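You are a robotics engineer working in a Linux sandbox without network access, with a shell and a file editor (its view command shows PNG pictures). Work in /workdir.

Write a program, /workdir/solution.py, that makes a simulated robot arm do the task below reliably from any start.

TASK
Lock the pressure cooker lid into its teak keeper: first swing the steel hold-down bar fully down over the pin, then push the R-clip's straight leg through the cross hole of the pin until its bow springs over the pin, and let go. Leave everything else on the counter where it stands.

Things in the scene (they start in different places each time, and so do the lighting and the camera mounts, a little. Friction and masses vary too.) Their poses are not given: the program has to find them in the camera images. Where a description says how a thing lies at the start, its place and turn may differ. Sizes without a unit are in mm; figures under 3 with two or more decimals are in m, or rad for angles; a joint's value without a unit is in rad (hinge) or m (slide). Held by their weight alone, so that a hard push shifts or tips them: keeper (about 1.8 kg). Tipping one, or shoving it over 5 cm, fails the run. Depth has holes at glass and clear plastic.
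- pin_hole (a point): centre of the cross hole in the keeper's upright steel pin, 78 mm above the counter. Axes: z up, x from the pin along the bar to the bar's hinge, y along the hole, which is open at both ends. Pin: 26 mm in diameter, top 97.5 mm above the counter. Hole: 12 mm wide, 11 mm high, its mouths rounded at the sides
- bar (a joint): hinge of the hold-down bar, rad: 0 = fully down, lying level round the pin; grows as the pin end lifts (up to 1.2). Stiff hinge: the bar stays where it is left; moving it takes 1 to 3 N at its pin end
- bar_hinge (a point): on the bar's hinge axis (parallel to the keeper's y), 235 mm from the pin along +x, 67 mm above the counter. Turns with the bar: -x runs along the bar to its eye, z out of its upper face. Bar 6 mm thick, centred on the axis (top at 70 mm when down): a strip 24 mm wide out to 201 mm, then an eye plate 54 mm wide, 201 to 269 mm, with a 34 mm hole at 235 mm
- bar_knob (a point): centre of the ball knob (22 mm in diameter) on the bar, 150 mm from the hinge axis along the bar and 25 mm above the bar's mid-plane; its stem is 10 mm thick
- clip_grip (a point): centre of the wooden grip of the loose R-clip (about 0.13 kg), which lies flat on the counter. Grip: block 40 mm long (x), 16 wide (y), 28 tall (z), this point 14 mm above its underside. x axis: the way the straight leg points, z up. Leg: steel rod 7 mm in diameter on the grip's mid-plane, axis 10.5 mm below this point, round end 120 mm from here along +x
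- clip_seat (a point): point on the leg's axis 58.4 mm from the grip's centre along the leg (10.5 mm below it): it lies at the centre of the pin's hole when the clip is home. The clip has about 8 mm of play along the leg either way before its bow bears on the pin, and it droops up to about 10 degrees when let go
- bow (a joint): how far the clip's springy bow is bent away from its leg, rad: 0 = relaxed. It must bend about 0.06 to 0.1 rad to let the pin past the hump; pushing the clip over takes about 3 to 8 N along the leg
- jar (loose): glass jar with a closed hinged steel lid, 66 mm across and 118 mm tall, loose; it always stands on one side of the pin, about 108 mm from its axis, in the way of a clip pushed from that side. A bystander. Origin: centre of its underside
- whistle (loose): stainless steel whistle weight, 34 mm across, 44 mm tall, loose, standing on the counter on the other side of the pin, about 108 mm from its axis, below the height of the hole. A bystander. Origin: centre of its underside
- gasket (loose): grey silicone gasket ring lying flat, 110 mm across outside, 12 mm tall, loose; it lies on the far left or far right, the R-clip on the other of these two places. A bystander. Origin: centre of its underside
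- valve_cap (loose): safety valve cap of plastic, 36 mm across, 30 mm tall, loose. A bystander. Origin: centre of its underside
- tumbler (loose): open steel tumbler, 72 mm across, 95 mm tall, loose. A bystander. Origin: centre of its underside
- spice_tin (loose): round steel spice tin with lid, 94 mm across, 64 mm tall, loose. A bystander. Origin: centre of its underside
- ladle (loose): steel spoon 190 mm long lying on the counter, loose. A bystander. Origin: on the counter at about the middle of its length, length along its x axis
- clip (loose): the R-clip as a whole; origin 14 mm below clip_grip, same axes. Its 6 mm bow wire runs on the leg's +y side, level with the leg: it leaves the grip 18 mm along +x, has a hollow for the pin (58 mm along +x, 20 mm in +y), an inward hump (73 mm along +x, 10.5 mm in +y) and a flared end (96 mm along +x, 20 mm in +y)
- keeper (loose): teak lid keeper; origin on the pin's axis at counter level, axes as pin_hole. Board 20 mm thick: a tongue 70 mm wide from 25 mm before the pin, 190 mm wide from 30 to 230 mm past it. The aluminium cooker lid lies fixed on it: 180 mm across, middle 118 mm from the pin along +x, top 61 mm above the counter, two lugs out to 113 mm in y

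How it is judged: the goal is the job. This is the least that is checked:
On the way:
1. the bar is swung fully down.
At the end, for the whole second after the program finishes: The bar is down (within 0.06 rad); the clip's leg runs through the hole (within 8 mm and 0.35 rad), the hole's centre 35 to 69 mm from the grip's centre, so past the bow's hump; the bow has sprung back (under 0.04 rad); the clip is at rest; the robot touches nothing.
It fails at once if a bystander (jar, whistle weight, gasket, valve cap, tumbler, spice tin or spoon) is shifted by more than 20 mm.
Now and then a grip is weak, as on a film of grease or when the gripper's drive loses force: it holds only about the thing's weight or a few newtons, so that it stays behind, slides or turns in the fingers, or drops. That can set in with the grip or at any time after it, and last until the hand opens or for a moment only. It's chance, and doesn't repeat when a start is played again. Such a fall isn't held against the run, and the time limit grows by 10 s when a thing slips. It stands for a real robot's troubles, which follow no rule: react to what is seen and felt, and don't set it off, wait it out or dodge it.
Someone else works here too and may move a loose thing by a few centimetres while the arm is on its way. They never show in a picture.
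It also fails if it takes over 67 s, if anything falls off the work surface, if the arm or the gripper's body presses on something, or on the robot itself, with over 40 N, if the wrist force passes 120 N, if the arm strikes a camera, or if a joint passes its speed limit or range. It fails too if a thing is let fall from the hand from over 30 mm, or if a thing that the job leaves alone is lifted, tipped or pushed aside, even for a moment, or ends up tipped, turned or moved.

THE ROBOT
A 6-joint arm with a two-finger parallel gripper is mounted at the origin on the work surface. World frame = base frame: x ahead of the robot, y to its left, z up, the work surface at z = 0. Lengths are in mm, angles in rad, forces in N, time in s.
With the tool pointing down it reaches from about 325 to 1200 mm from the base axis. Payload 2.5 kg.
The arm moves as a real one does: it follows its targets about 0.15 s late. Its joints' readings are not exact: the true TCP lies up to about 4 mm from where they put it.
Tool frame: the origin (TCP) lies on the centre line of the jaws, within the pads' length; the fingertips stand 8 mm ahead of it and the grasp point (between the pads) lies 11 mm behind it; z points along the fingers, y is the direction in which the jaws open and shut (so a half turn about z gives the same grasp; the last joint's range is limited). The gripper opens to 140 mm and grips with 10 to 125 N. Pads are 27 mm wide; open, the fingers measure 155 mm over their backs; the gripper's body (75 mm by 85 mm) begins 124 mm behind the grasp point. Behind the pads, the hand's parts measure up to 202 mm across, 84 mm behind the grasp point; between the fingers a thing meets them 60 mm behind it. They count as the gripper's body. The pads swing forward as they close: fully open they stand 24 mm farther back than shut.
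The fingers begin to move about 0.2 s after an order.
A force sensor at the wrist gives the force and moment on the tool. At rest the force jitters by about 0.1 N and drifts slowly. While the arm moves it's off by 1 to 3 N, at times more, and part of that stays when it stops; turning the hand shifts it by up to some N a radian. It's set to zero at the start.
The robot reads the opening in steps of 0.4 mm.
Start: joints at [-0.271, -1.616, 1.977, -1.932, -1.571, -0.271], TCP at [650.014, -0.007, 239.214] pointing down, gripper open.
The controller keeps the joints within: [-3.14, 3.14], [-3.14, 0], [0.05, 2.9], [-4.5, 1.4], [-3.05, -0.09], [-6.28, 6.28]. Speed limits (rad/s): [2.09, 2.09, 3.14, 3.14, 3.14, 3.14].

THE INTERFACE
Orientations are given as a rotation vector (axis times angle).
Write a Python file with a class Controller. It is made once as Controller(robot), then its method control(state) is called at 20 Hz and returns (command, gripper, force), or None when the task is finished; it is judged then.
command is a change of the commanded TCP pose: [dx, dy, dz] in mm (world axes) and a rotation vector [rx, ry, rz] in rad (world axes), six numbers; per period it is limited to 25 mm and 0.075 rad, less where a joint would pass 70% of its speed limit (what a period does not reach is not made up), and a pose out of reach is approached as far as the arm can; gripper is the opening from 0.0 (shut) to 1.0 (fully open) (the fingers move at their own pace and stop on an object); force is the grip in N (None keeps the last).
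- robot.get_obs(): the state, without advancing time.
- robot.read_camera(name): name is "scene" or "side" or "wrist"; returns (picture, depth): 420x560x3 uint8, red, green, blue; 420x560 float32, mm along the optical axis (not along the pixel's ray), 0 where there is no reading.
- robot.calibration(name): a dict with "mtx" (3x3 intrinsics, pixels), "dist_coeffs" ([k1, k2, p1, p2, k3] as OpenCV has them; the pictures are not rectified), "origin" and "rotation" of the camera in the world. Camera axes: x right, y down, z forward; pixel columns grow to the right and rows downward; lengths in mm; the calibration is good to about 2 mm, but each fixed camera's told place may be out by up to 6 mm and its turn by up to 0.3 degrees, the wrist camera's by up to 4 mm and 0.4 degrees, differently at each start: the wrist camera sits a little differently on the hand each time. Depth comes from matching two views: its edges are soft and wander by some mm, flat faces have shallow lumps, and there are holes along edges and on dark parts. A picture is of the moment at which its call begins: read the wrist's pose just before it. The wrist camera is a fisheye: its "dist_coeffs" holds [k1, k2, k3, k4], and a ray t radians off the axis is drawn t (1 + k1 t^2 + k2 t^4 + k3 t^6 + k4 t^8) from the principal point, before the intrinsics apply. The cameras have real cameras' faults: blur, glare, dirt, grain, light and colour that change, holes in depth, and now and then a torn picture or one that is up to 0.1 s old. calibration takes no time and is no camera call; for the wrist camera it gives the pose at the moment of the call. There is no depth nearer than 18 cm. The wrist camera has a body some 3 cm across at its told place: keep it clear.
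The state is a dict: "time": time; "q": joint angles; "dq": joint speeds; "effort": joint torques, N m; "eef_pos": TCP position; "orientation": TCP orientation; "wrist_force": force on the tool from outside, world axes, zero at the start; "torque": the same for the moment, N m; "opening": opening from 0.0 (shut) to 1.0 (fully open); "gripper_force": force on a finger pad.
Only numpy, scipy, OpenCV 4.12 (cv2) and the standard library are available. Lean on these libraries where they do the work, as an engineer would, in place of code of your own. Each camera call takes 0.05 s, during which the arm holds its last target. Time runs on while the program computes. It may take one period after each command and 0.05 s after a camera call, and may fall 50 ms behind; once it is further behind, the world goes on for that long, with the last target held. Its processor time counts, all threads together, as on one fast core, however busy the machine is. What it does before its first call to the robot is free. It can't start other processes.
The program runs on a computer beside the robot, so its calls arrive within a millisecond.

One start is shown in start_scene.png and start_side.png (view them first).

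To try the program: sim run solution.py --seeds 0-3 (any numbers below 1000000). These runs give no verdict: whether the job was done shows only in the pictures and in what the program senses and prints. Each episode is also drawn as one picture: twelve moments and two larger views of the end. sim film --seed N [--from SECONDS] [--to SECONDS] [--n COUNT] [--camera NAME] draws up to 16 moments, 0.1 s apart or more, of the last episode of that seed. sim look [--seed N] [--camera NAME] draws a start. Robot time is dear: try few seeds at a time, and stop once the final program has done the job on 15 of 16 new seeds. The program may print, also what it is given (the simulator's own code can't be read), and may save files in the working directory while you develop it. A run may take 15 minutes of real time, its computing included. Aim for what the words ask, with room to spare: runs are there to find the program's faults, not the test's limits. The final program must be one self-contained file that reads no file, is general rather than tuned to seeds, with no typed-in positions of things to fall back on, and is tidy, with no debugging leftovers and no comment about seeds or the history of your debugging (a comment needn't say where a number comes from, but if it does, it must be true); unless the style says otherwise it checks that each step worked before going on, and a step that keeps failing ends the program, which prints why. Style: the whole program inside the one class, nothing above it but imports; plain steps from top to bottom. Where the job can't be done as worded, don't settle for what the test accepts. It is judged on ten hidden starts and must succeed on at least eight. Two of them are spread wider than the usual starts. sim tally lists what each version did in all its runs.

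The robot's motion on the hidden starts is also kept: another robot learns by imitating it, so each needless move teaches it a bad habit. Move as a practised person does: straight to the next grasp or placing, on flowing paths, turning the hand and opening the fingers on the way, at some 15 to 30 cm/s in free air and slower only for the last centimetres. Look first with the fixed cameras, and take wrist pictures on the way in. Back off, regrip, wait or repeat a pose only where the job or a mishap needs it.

View /workdir/start_scene.png

View /workdir/start_side.png

```bash
cd /workdir; ls -la; sim --help; sim run --help; sim look --help; sim film --help; nproc; python3 -c "import matplotlib; print(matplotlib.__version__)"
```

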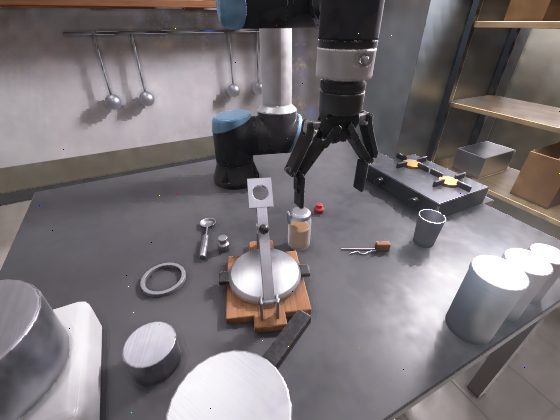

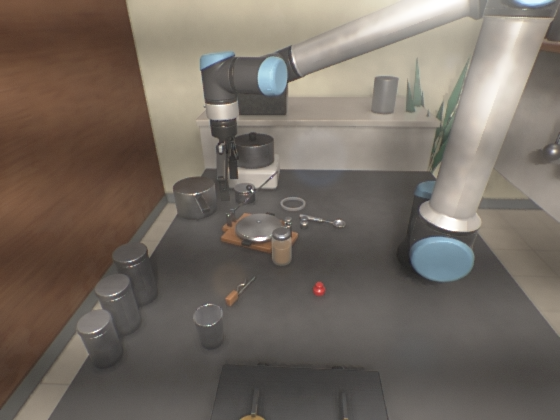

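```text
total 524
drwxr-xr-x  3 agent agent   4096 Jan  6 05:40 .
drwxr-xr-x 23 root  root    4096 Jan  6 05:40 ..
drwxr-xr-x  2 agent agent   4096 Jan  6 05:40 pics
-rw-r--r--  1 agent agent 257383 Jan  1  1970 start_scene.png
-rw-r--r--  1 agent agent 265592 Jan  1  1970 start_side.png
usage: sim [-h] {run,look,film,tally} ...

positional arguments:
  {run,look,film,tally}

options:
  -h, --help            show this help message and exit
usage: sim run [-h] [--seeds SEEDS] [--film] program

positional arguments:
  program

options:
  -h, --help     show this help message and exit
  --seeds SEEDS
  --film
usage: sim look [-h] [--seed SEED] [--camera CAMERA]

options:
  -h, --help       show this help message and exit
  --seed SEED
  --camera CAMERA
usage: sim film [-h] [--seed SEED] [--from START] [--to STOP] [--n N]
                [--camera CAMERA]

options:
  -h, --help       show this help message and exit
  --seed SEED
  --from START
  --to STOP
  --n N
  --camera CAMERA
4
Traceback (most recent call last):
  File "<string>", line 1, in <module>
    import matplotlib; print(matplotlib.__version__)
    ^^^^^^^^^^^^^^^^^
ModuleNotFoundError: No module named 'matplotlib'
```

```bash
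cd /workdir; mkdir -p data; cat > grab.py <<'E'
import numpy as np, pickle, os, time
class Controller:
    def __init__(s, robot):
        s.r=robot
    def control(s, st):
        d={'st':st}
        for n in ['scene','side','wrist']:
            d[n]=(s.r.calibration(n),)+tuple(s.r.read_camera(n))
        k=len([f for f in os.listdir('data') if f.startswith('g')])
        pickle.dump(d,open(f'data/g{k}.pk','wb'))
        print(k, st if k==0 else '', {n:d[n][0] for n in ['scene','side','wrist']} if k<2 else '')
        return None
E
sim run grab.py --seeds 0-7; ls data pics; sim tally
```

```text
seed 0: ran (1.45 s)
  peaks (forces smoothed over 0.04 s; joint_speed as a share of its limit): {'wrist_N': 0.02, 'joint_speed': 0.0}
  printed:
    2  
seed 1: ran (1.45 s)
  peaks (forces smoothed over 0.04 s; joint_speed as a share of its limit): {'wrist_N': 0.02, 'joint_speed': 0.0}
  printed:
    3  
seed 2: ran (1.45 s)
  peaks (forces smoothed over 0.04 s; joint_speed as a share of its limit): {'wrist_N': 0.02, 'joint_speed': 0.0}
  printed:
    0 {'time': 0.0, 'q': array([-0.27099712, -1.61629871,  1.97740153, -1.9318996 , -1.57080228,
           -0.27099758]), 'dq': array([-0.00073661, -0.00091306,  0.00125791,  0.00051105,  0.00089693,
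           -0.00137313]), 'effort': array([ 3.15493798e-03, -3.99267207e+01, -4.46820352e+01, -4.26003333e+00,
           -1.11592231e-02, -3.59734701e-03]), 'eef_pos': array([ 6.50012792e+02, -5.72518970e-03,  2.39211758e+02]), 'orientation': array([ 3.14158680e+00,  7.22205517e-07, -1.82215583e-06]), 'wrist_force': array([0., 0., 0.]), 'torque': array([-0.00011124,  0.00105274,  0.00079386]), 'gripper_force': 0.0, 'opening': 0.998785714285714} {'scene': {'mtx': array([[286.96111111,   0.        , 279.5       ],
           [  0.        , 286.96111111, 209.5       ],
           [  0.        ,   0.        ,   1.        ]]), 'dist_coeffs': array([-0.0058,  0.0002,  0.    ,  0.    ,  0.    ]), 'origin': array([1073.87987233, -296.47374764,  553.62144311]), 'rotation': array([-1.90158849, -1.19639732,  0.65619344])}, 'side': {'mtx': array([[342.5275 ,   0.     , 281.66125],
           [  0.     , 342.1425 , 211.5825 ],
           [  0.     ,   0.     ,   1.     ]]), 'dist_coeffs': array([-0.05175,  0.06278,  0.00049,  0.00097, -0.02126]), 'origin': array([417.68483237, 975.42750144, 737.04449453]), 'rotation': array([-0.13655664,  2.6843673 , -1.53394119])}, 'wrist': {'mtx': array([[207.41875,   0.     , 279.5    ],
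           [  0.     , 207.9    , 209.5    ],
           [  0.     ,   0.     ,   1.     ]]), 'dist_coeffs': array([0.3497, 0.0012, 0.    , 0.    ]), 'origin': array([729.23255144, -13.32460634, 455.6703942 ]), 'rotation': array([ 2.09404836, -2.09287699, -0.25431965])}}
seed 3: ran (1.45 s)
  peaks (forces smoothed over 0.04 s; joint_speed as a share of its limit): {'wrist_N': 0.02, 'joint_speed': 0.0}
  printed:
    1  {'scene': {'mtx': array([[286.96111111,   0.        , 279.5       ],
           [  0.        , 286.96111111, 209.5       ],
           [  0.        ,   0.        ,   1.        ]]), 'dist_coeffs': array([-0.0058,  0.0002,  0.    ,  0.    ,  0.    ]), 'origin': array([1073.10370388, -311.91448118,  554.89633275]), 'rotation': array([-1.90124053, -1.18521442,  0.63462226])}, 'side': {'mtx': array([[342.5275 ,   0.     , 281.66125],
           [  0.     , 342.1425 , 211.5825 ],
           [  0.     ,   0.     ,   1.     ]]), 'dist_coeffs': array([-0.05175,  0.06278,  0.00049,  0.00097, -0.02126]), 'origin': array([401.39112896, 981.02169685, 701.56505188]), 'rotation': array([-0.12395213,  2.657108  , -1.59790782])}, 'wrist': {'mtx': array([[207.41875,   0.     , 279.5    ],
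           [  0.     , 207.9    , 209.5    ],
           [  0.     ,   0.     ,   1.     ]]), 'dist_coeffs': array([0.3497, 0.0012, 0.    , 0.    ]), 'origin': array([729.23492532, -13.31881148, 455.66222267]), 'rotation': array([ 2.09404836, -2.09287699, -0.25431965])}}
seed 4: ran (1.45 s)
  peaks (forces smoothed over 0.04 s; joint_speed as a share of its limit): {'wrist_N': 0.02, 'joint_speed': 0.0}
  printed:
    6  
seed 5: ran (1.45 s)
  peaks (forces smoothed over 0.04 s; joint_speed as a share of its limit): {'wrist_N': 0.02, 'joint_speed': 0.0}
  printed:
    5  
seed 6: ran (1.45 s)
  peaks (forces smoothed over 0.04 s; joint_speed as a share of its limit): {'wrist_N': 0.02, 'joint_speed': 0.0}
  printed:
    7  
seed 7: ran (1.45 s)
  peaks (forces smoothed over 0.04 s; joint_speed as a share of its limit): {'wrist_N': 0.02, 'joint_speed': 0.0}
  printed:
    4  
8 run
data:
g0.pk
g1.pk
g2.pk
g3.pk
g4.pk
g5.pk
g6.pk
g7.pk

pics:
version 1, grab.py: 8 runs, on seeds 0-7; peak wrist force 0 N, highest fall 0 mm, largest shift of a thing to be left alone 0 mm
The program as it stands hasn't run.
```

```bash
cd /workdir; cat > show.py <<'E'
import numpy as np, pickle, cv2
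for n in ['scene','side','wrist']:
    ims=[pickle.load(open(f'data/g{k}.pk','rb'))[n][1][...,::-1] for k in range(8)]
    ims.append(ims[0]*0)
    cv2.imwrite(f'pics/all_{n}.png',np.vstack([np.hstack(ims[i:i+3]) for i in (0,3,6)]))
d=pickle.load(open(f'data/g0.pk','rb'))
o=[]
for n in ['scene','side','wrist']:
    dp=d[n][2]; c=cv2.applyColorMap(np.uint8((dp%255)),cv2.COLORMAP_JET); c[dp==0]=0
    o.append(np.vstack([d[n][1][...,::-1],c]))
cv2.imwrite('pics/d.png',np.hstack(o))
E
python3 show.py
```

View /workdir/pics/all_scene.png

View /workdir/pics/all_side.png

View /workdir/pics/all_wrist.png

View /workdir/pics/d.png

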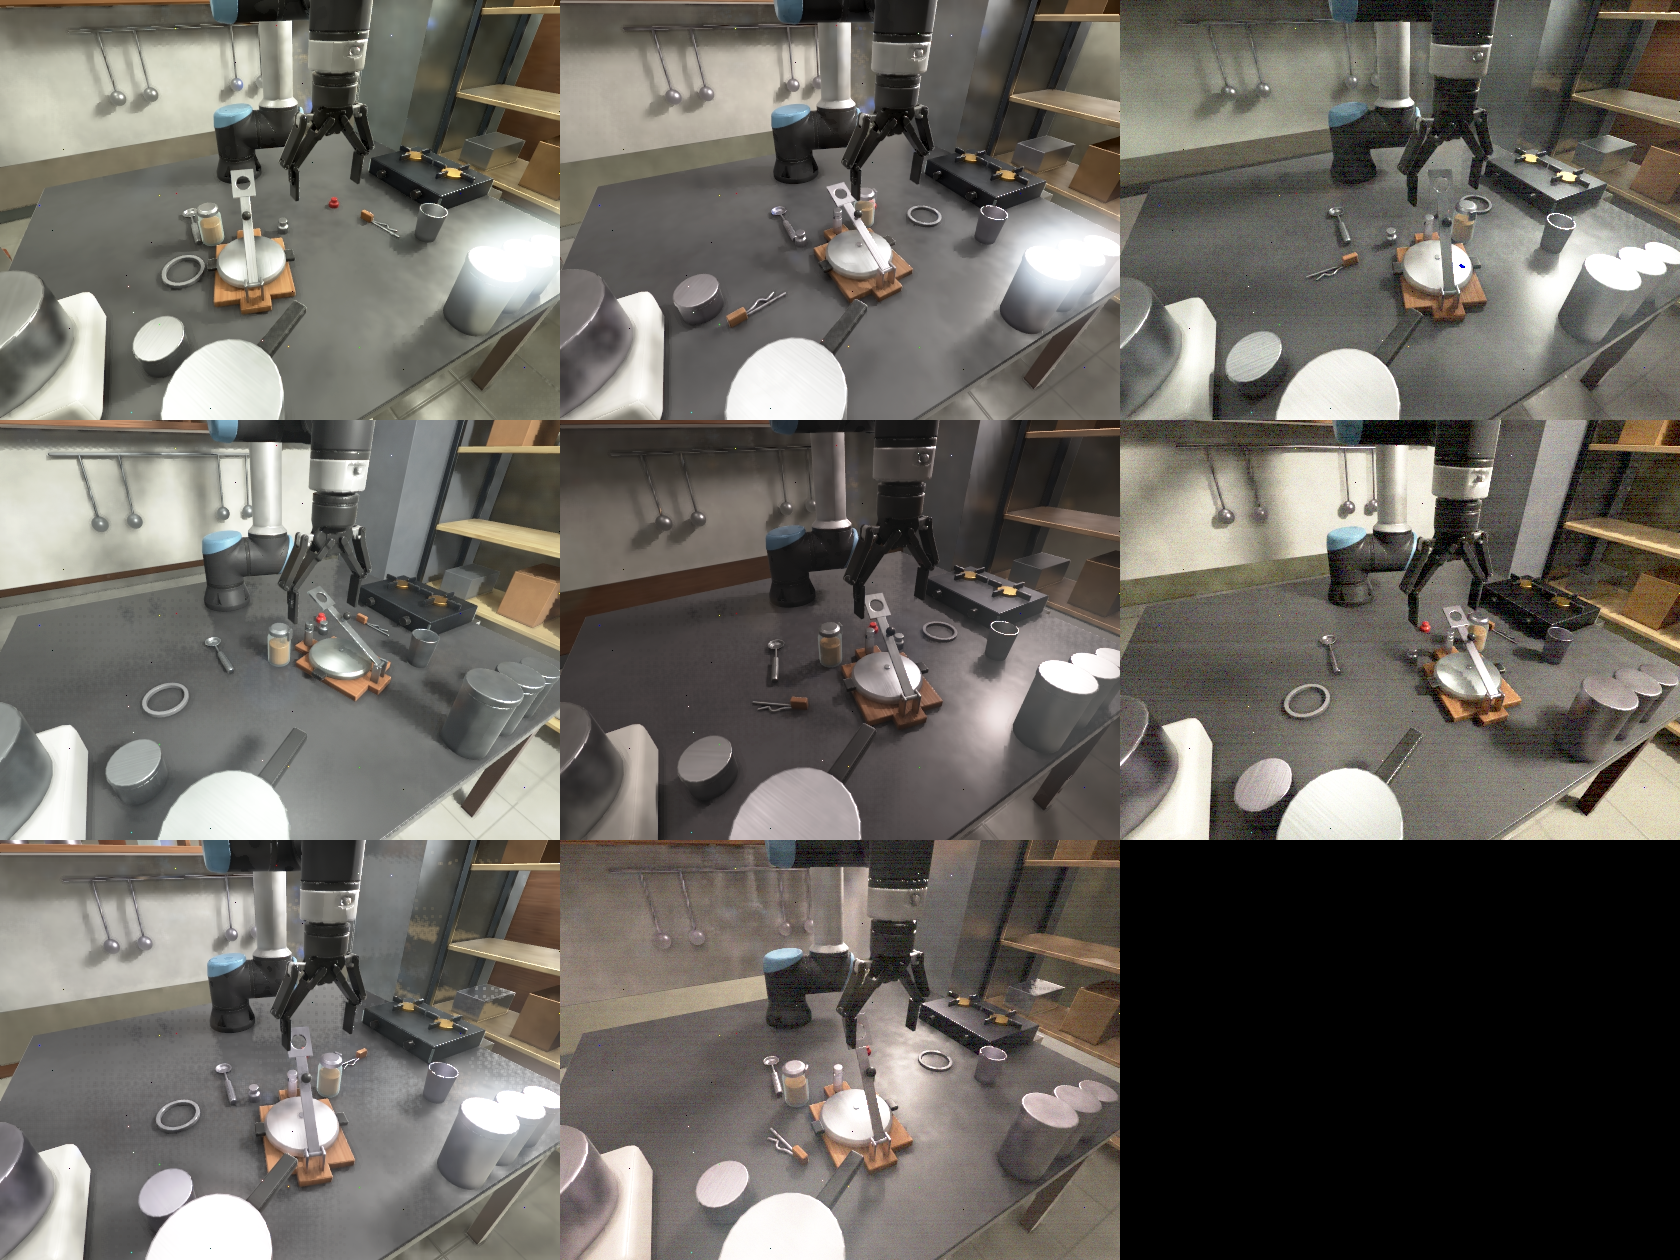

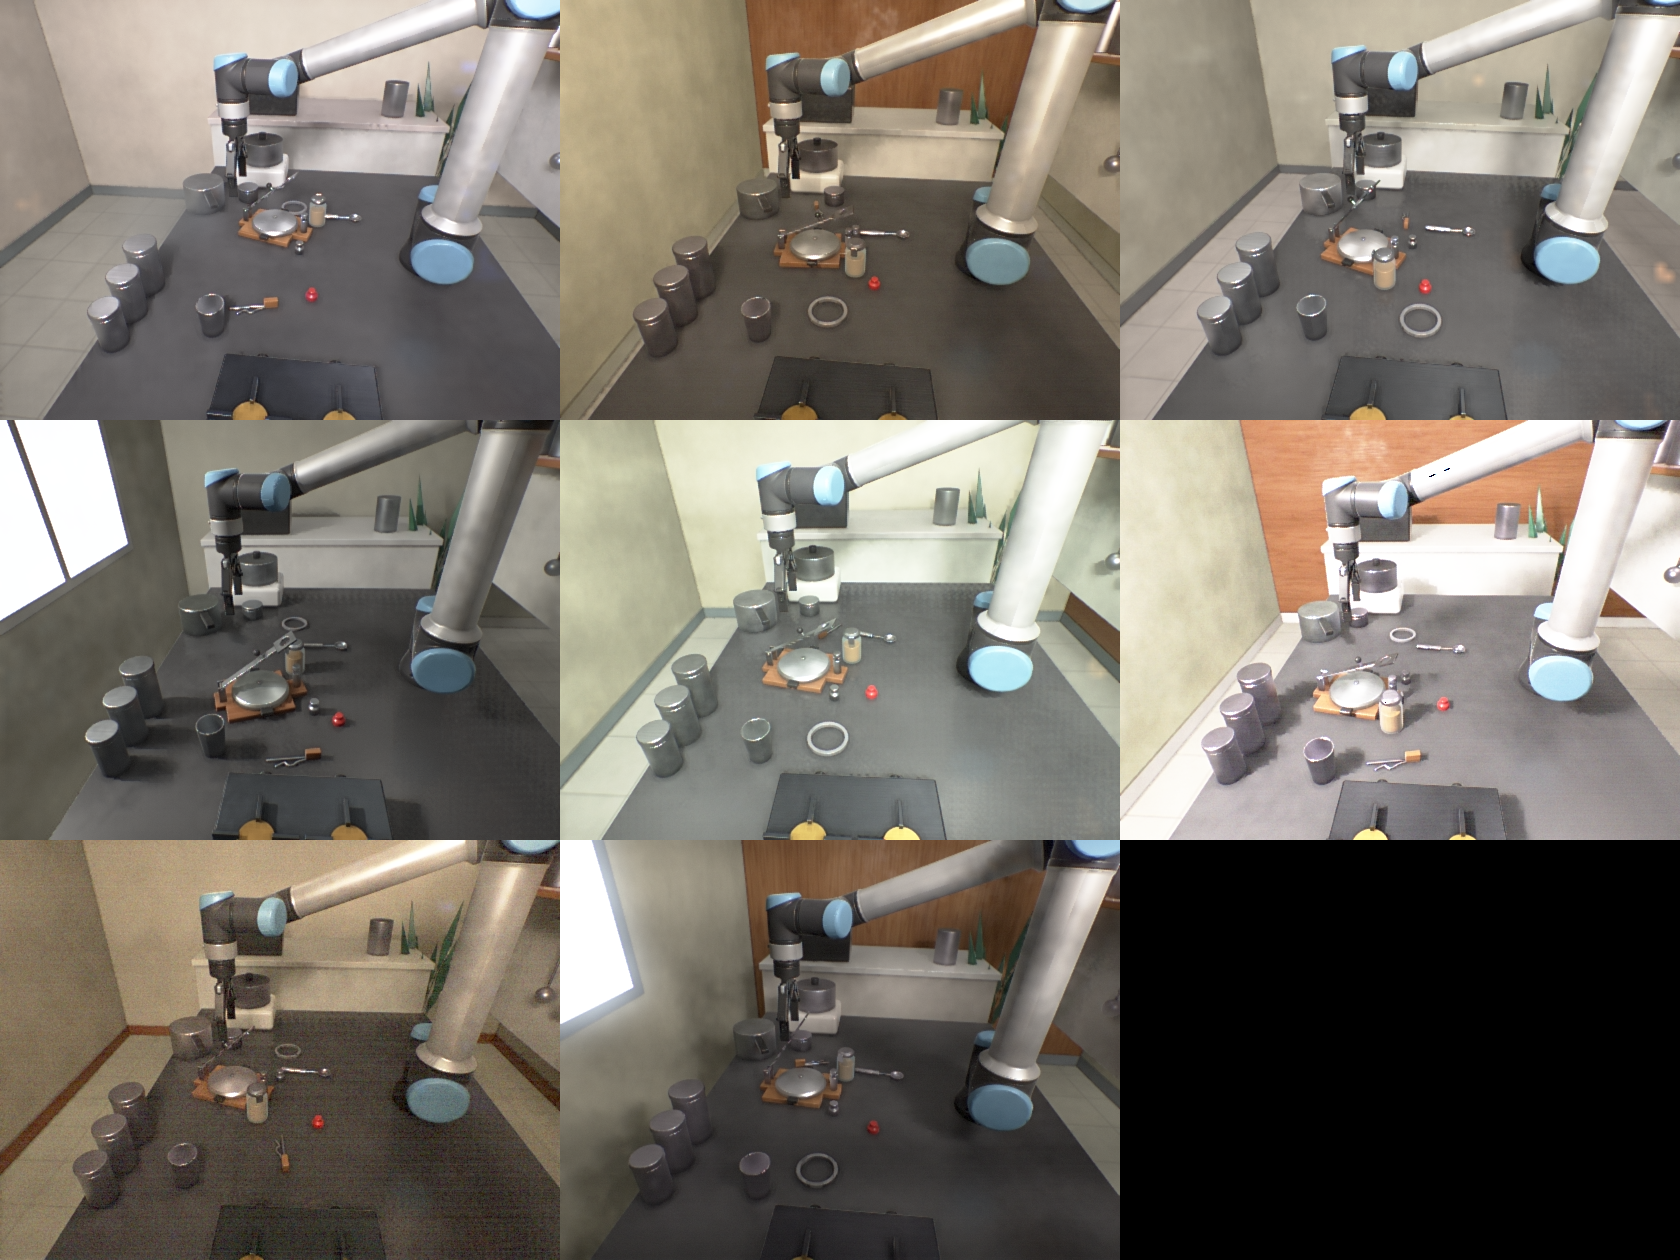

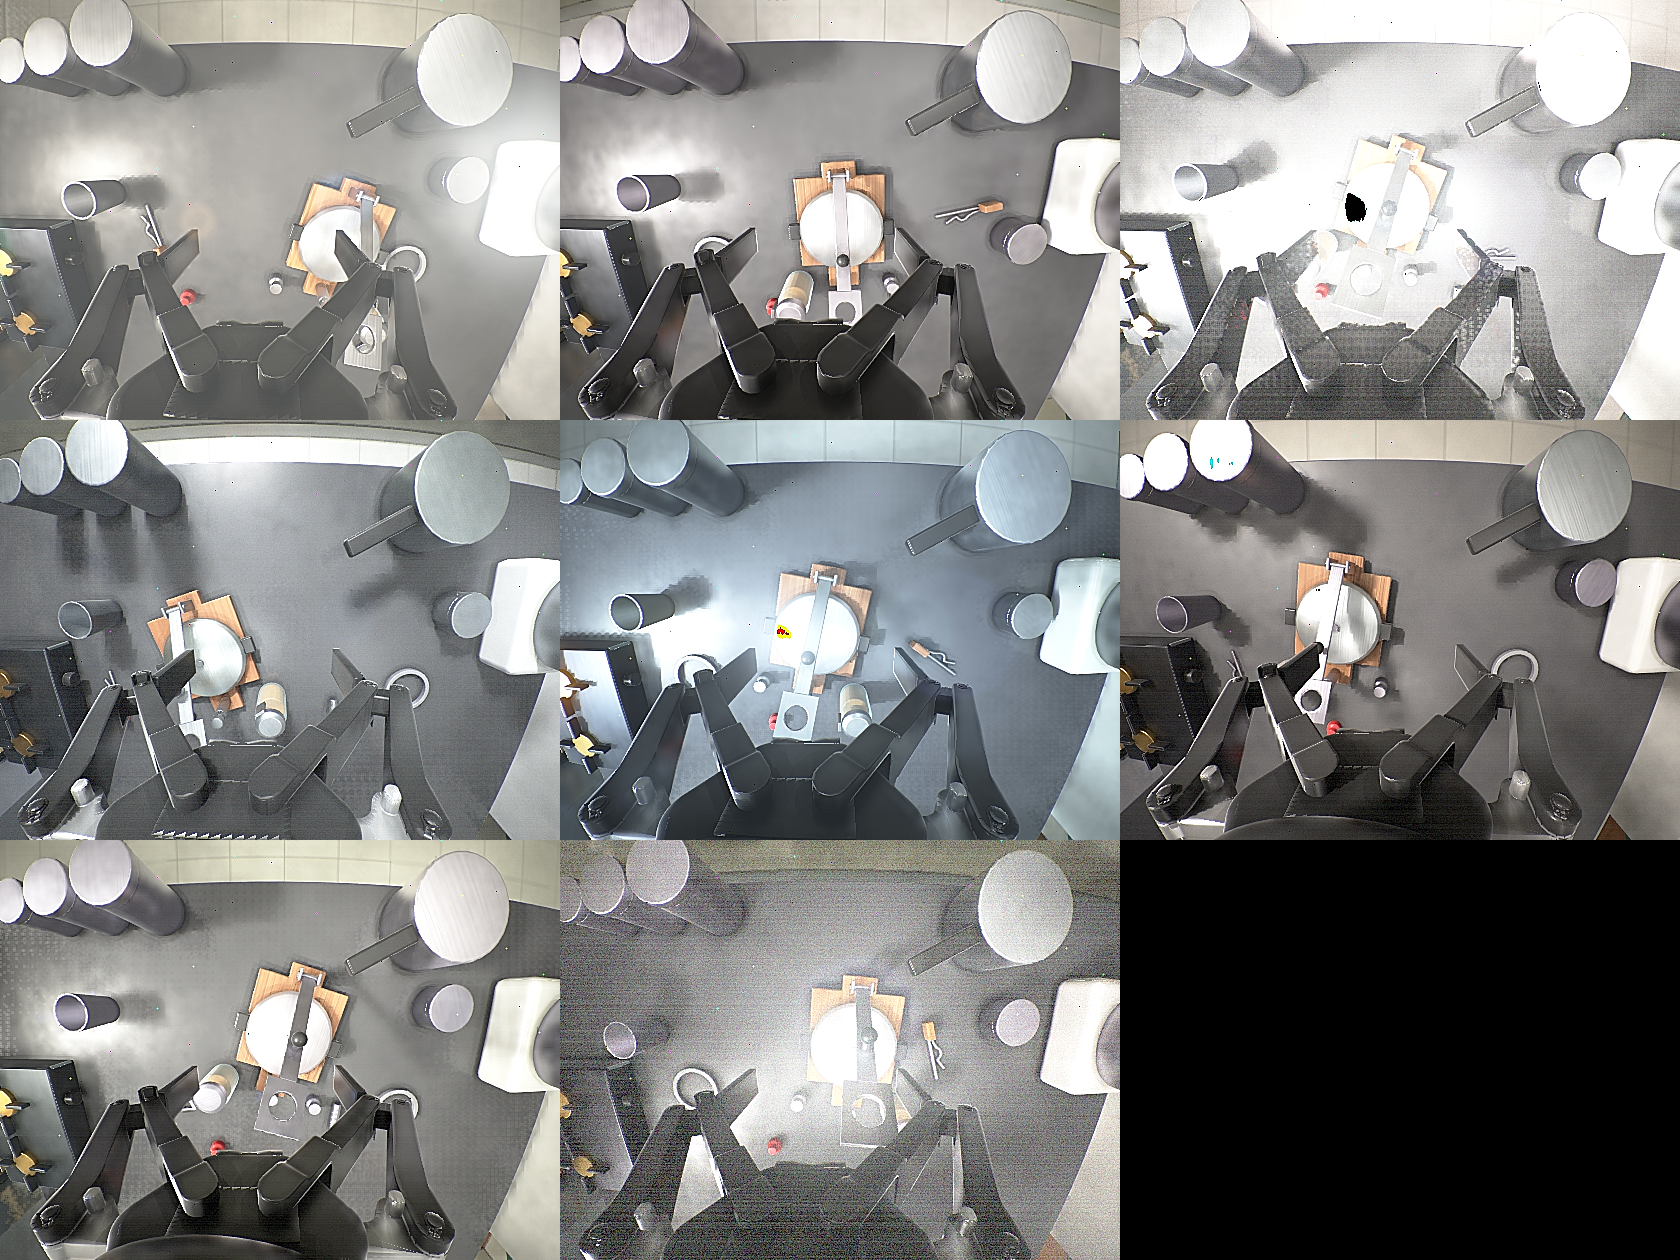

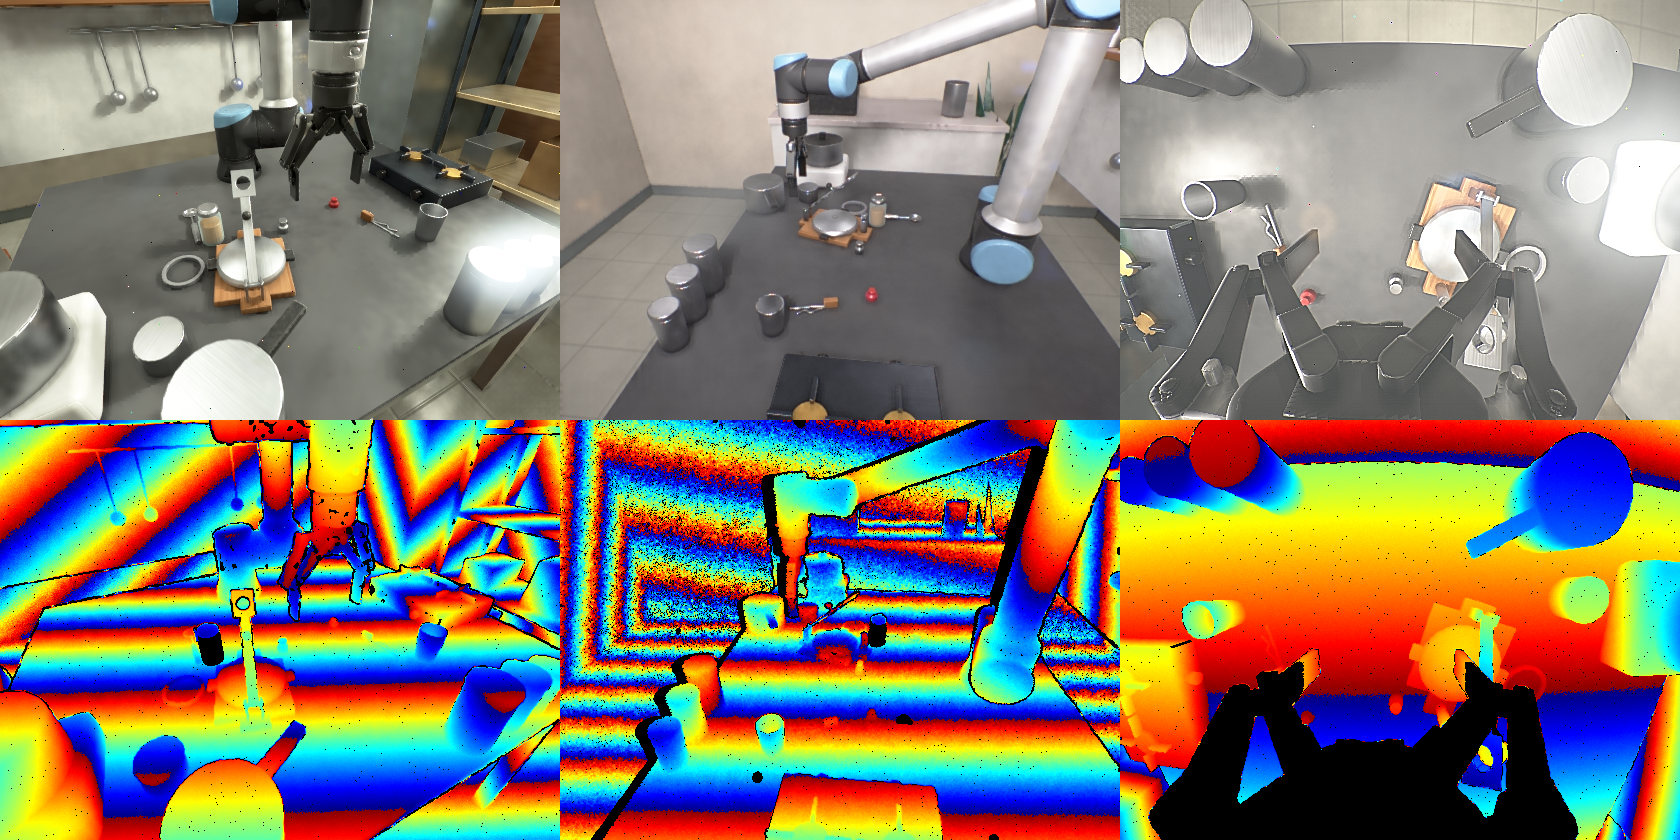

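```bash
cd /workdir; cat > lib.py <<'E'
import numpy as np, pickle, cv2
from scipy.spatial.transform import Rotation as R
def rays(cal,fish):
    u,v=np.meshgrid(np.arange(560.),np.arange(420.)); p=np.stack([u,v],-1).reshape(-1,1,2)
    if fish:
        K=cal['mtx'];k=cal['dist_coeffs']
        xy=(p[:,0]-K[:2,2])/[K[0,0],K[1,1]]; r=np.hypot(*xy.T)
        t=np.linspace(0,1.5,2000); th=np.interp(r,t*(1+k[0]*t**2+k[1]*t**4+k[2]*t**6+k[3]*t**8),t)
        n=xy*(np.tan(th)/np.maximum(r,1e-9))[:,None]
    else: n=cv2.undistortPoints(p,cal['mtx'],cal['dist_coeffs'])[:,0]
    return np.c_[n,np.ones(len(n))].reshape(420,560,3)
def cloud(d,n):
    cal,im,dp=d[n][:3]
    P=(rays(cal,n=='wrist')*dp[...,None])@R.from_rotvec(cal['rotation']).as_matrix().T+cal['origin']
    return P[dp>0],im[dp>0]
def hmap(P,x0,x1,y0,y1,s,zmax=120,zmin=-10):
    H=np.full((int((x1-x0)/s),int((y1-y0)/s)),-99.)
    i=((x1-P[:,0])/s).astype(int); j=((y1-P[:,1])/s).astype(int)
    ok=(i>=0)&(j>=0)&(i<H.shape[0])&(j<H.shape[1])
    np.maximum.at(H,(i[ok],j[ok]),P[ok,2])
    c=cv2.applyColorMap(np.uint8(np.clip((H-zmin)/(zmax-zmin),0,1)*255),cv2.COLORMAP_TURBO); c[H==-99]=0
    return c
E
cat > show.py <<'E'
from lib import *
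rows=[]
for k in range(4):
    d=pickle.load(open(f'data/g{k}.pk','rb')); o=[]
    for n in ['scene','side','wrist']:
        P,_=cloud(d,n); P=P[P[:,2]<260]
        o.append(cv2.resize(hmap(P,250,1000,-600,600,3),None,fx=1.5,fy=1.5,interpolation=0))
        m=(abs(P[:,2])<12)&(abs(P[:,0]-600)<300)&(abs(P[:,1])<400); Q=P[m]
        for _ in range(4):
            A=np.c_[Q[:,0]-600,Q[:,1],np.ones(len(Q))]; c=np.linalg.lstsq(A,Q[:,2],rcond=None)[0]; r=Q[:,2]-A@c; Q=Q[abs(r)<2.5*r.std()]
        print(k,n,c.round(4),r.std().round(2))
    rows.append(np.hstack(o))
cv2.imwrite('pics/d.png',np.vstack(rows))
E
python3 show.py
```

View /workdir/pics/d.png

```text
0 scene [ 3.0000e-04  5.2000e-03 -1.7318e+00] 1.09
0 side [ 4.8000e-03  1.7000e-03 -3.9632e+00] 2.39
0 wrist [ 3.6000e-03  1.0000e-03 -1.0131e+00] 0.83
1 scene [ 1.500e-03 -1.800e-03 -2.785e+00] 1.12
1 side [ 9.00e-04 -6.80e-03  2.63e+00] 2.23
1 wrist [1.5000e-03 7.2000e-03 3.2268e+00] 0.83
2 scene [-4.1000e-03  4.0000e-03  7.9931e+00] 1.09
2 side [-4.0000e-03  2.2000e-03 -6.5437e+00] 2.18
2 wrist [0.0021 0.0096 1.8433] 0.82
3 scene [ 1.0000e-03  3.3000e-03 -3.3712e+00] 1.07
3 side [-3.1000e-03 -1.2000e-03 -3.3434e+00] 2.38
3 wrist [0.0016 0.0056 1.0409] 0.82
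```

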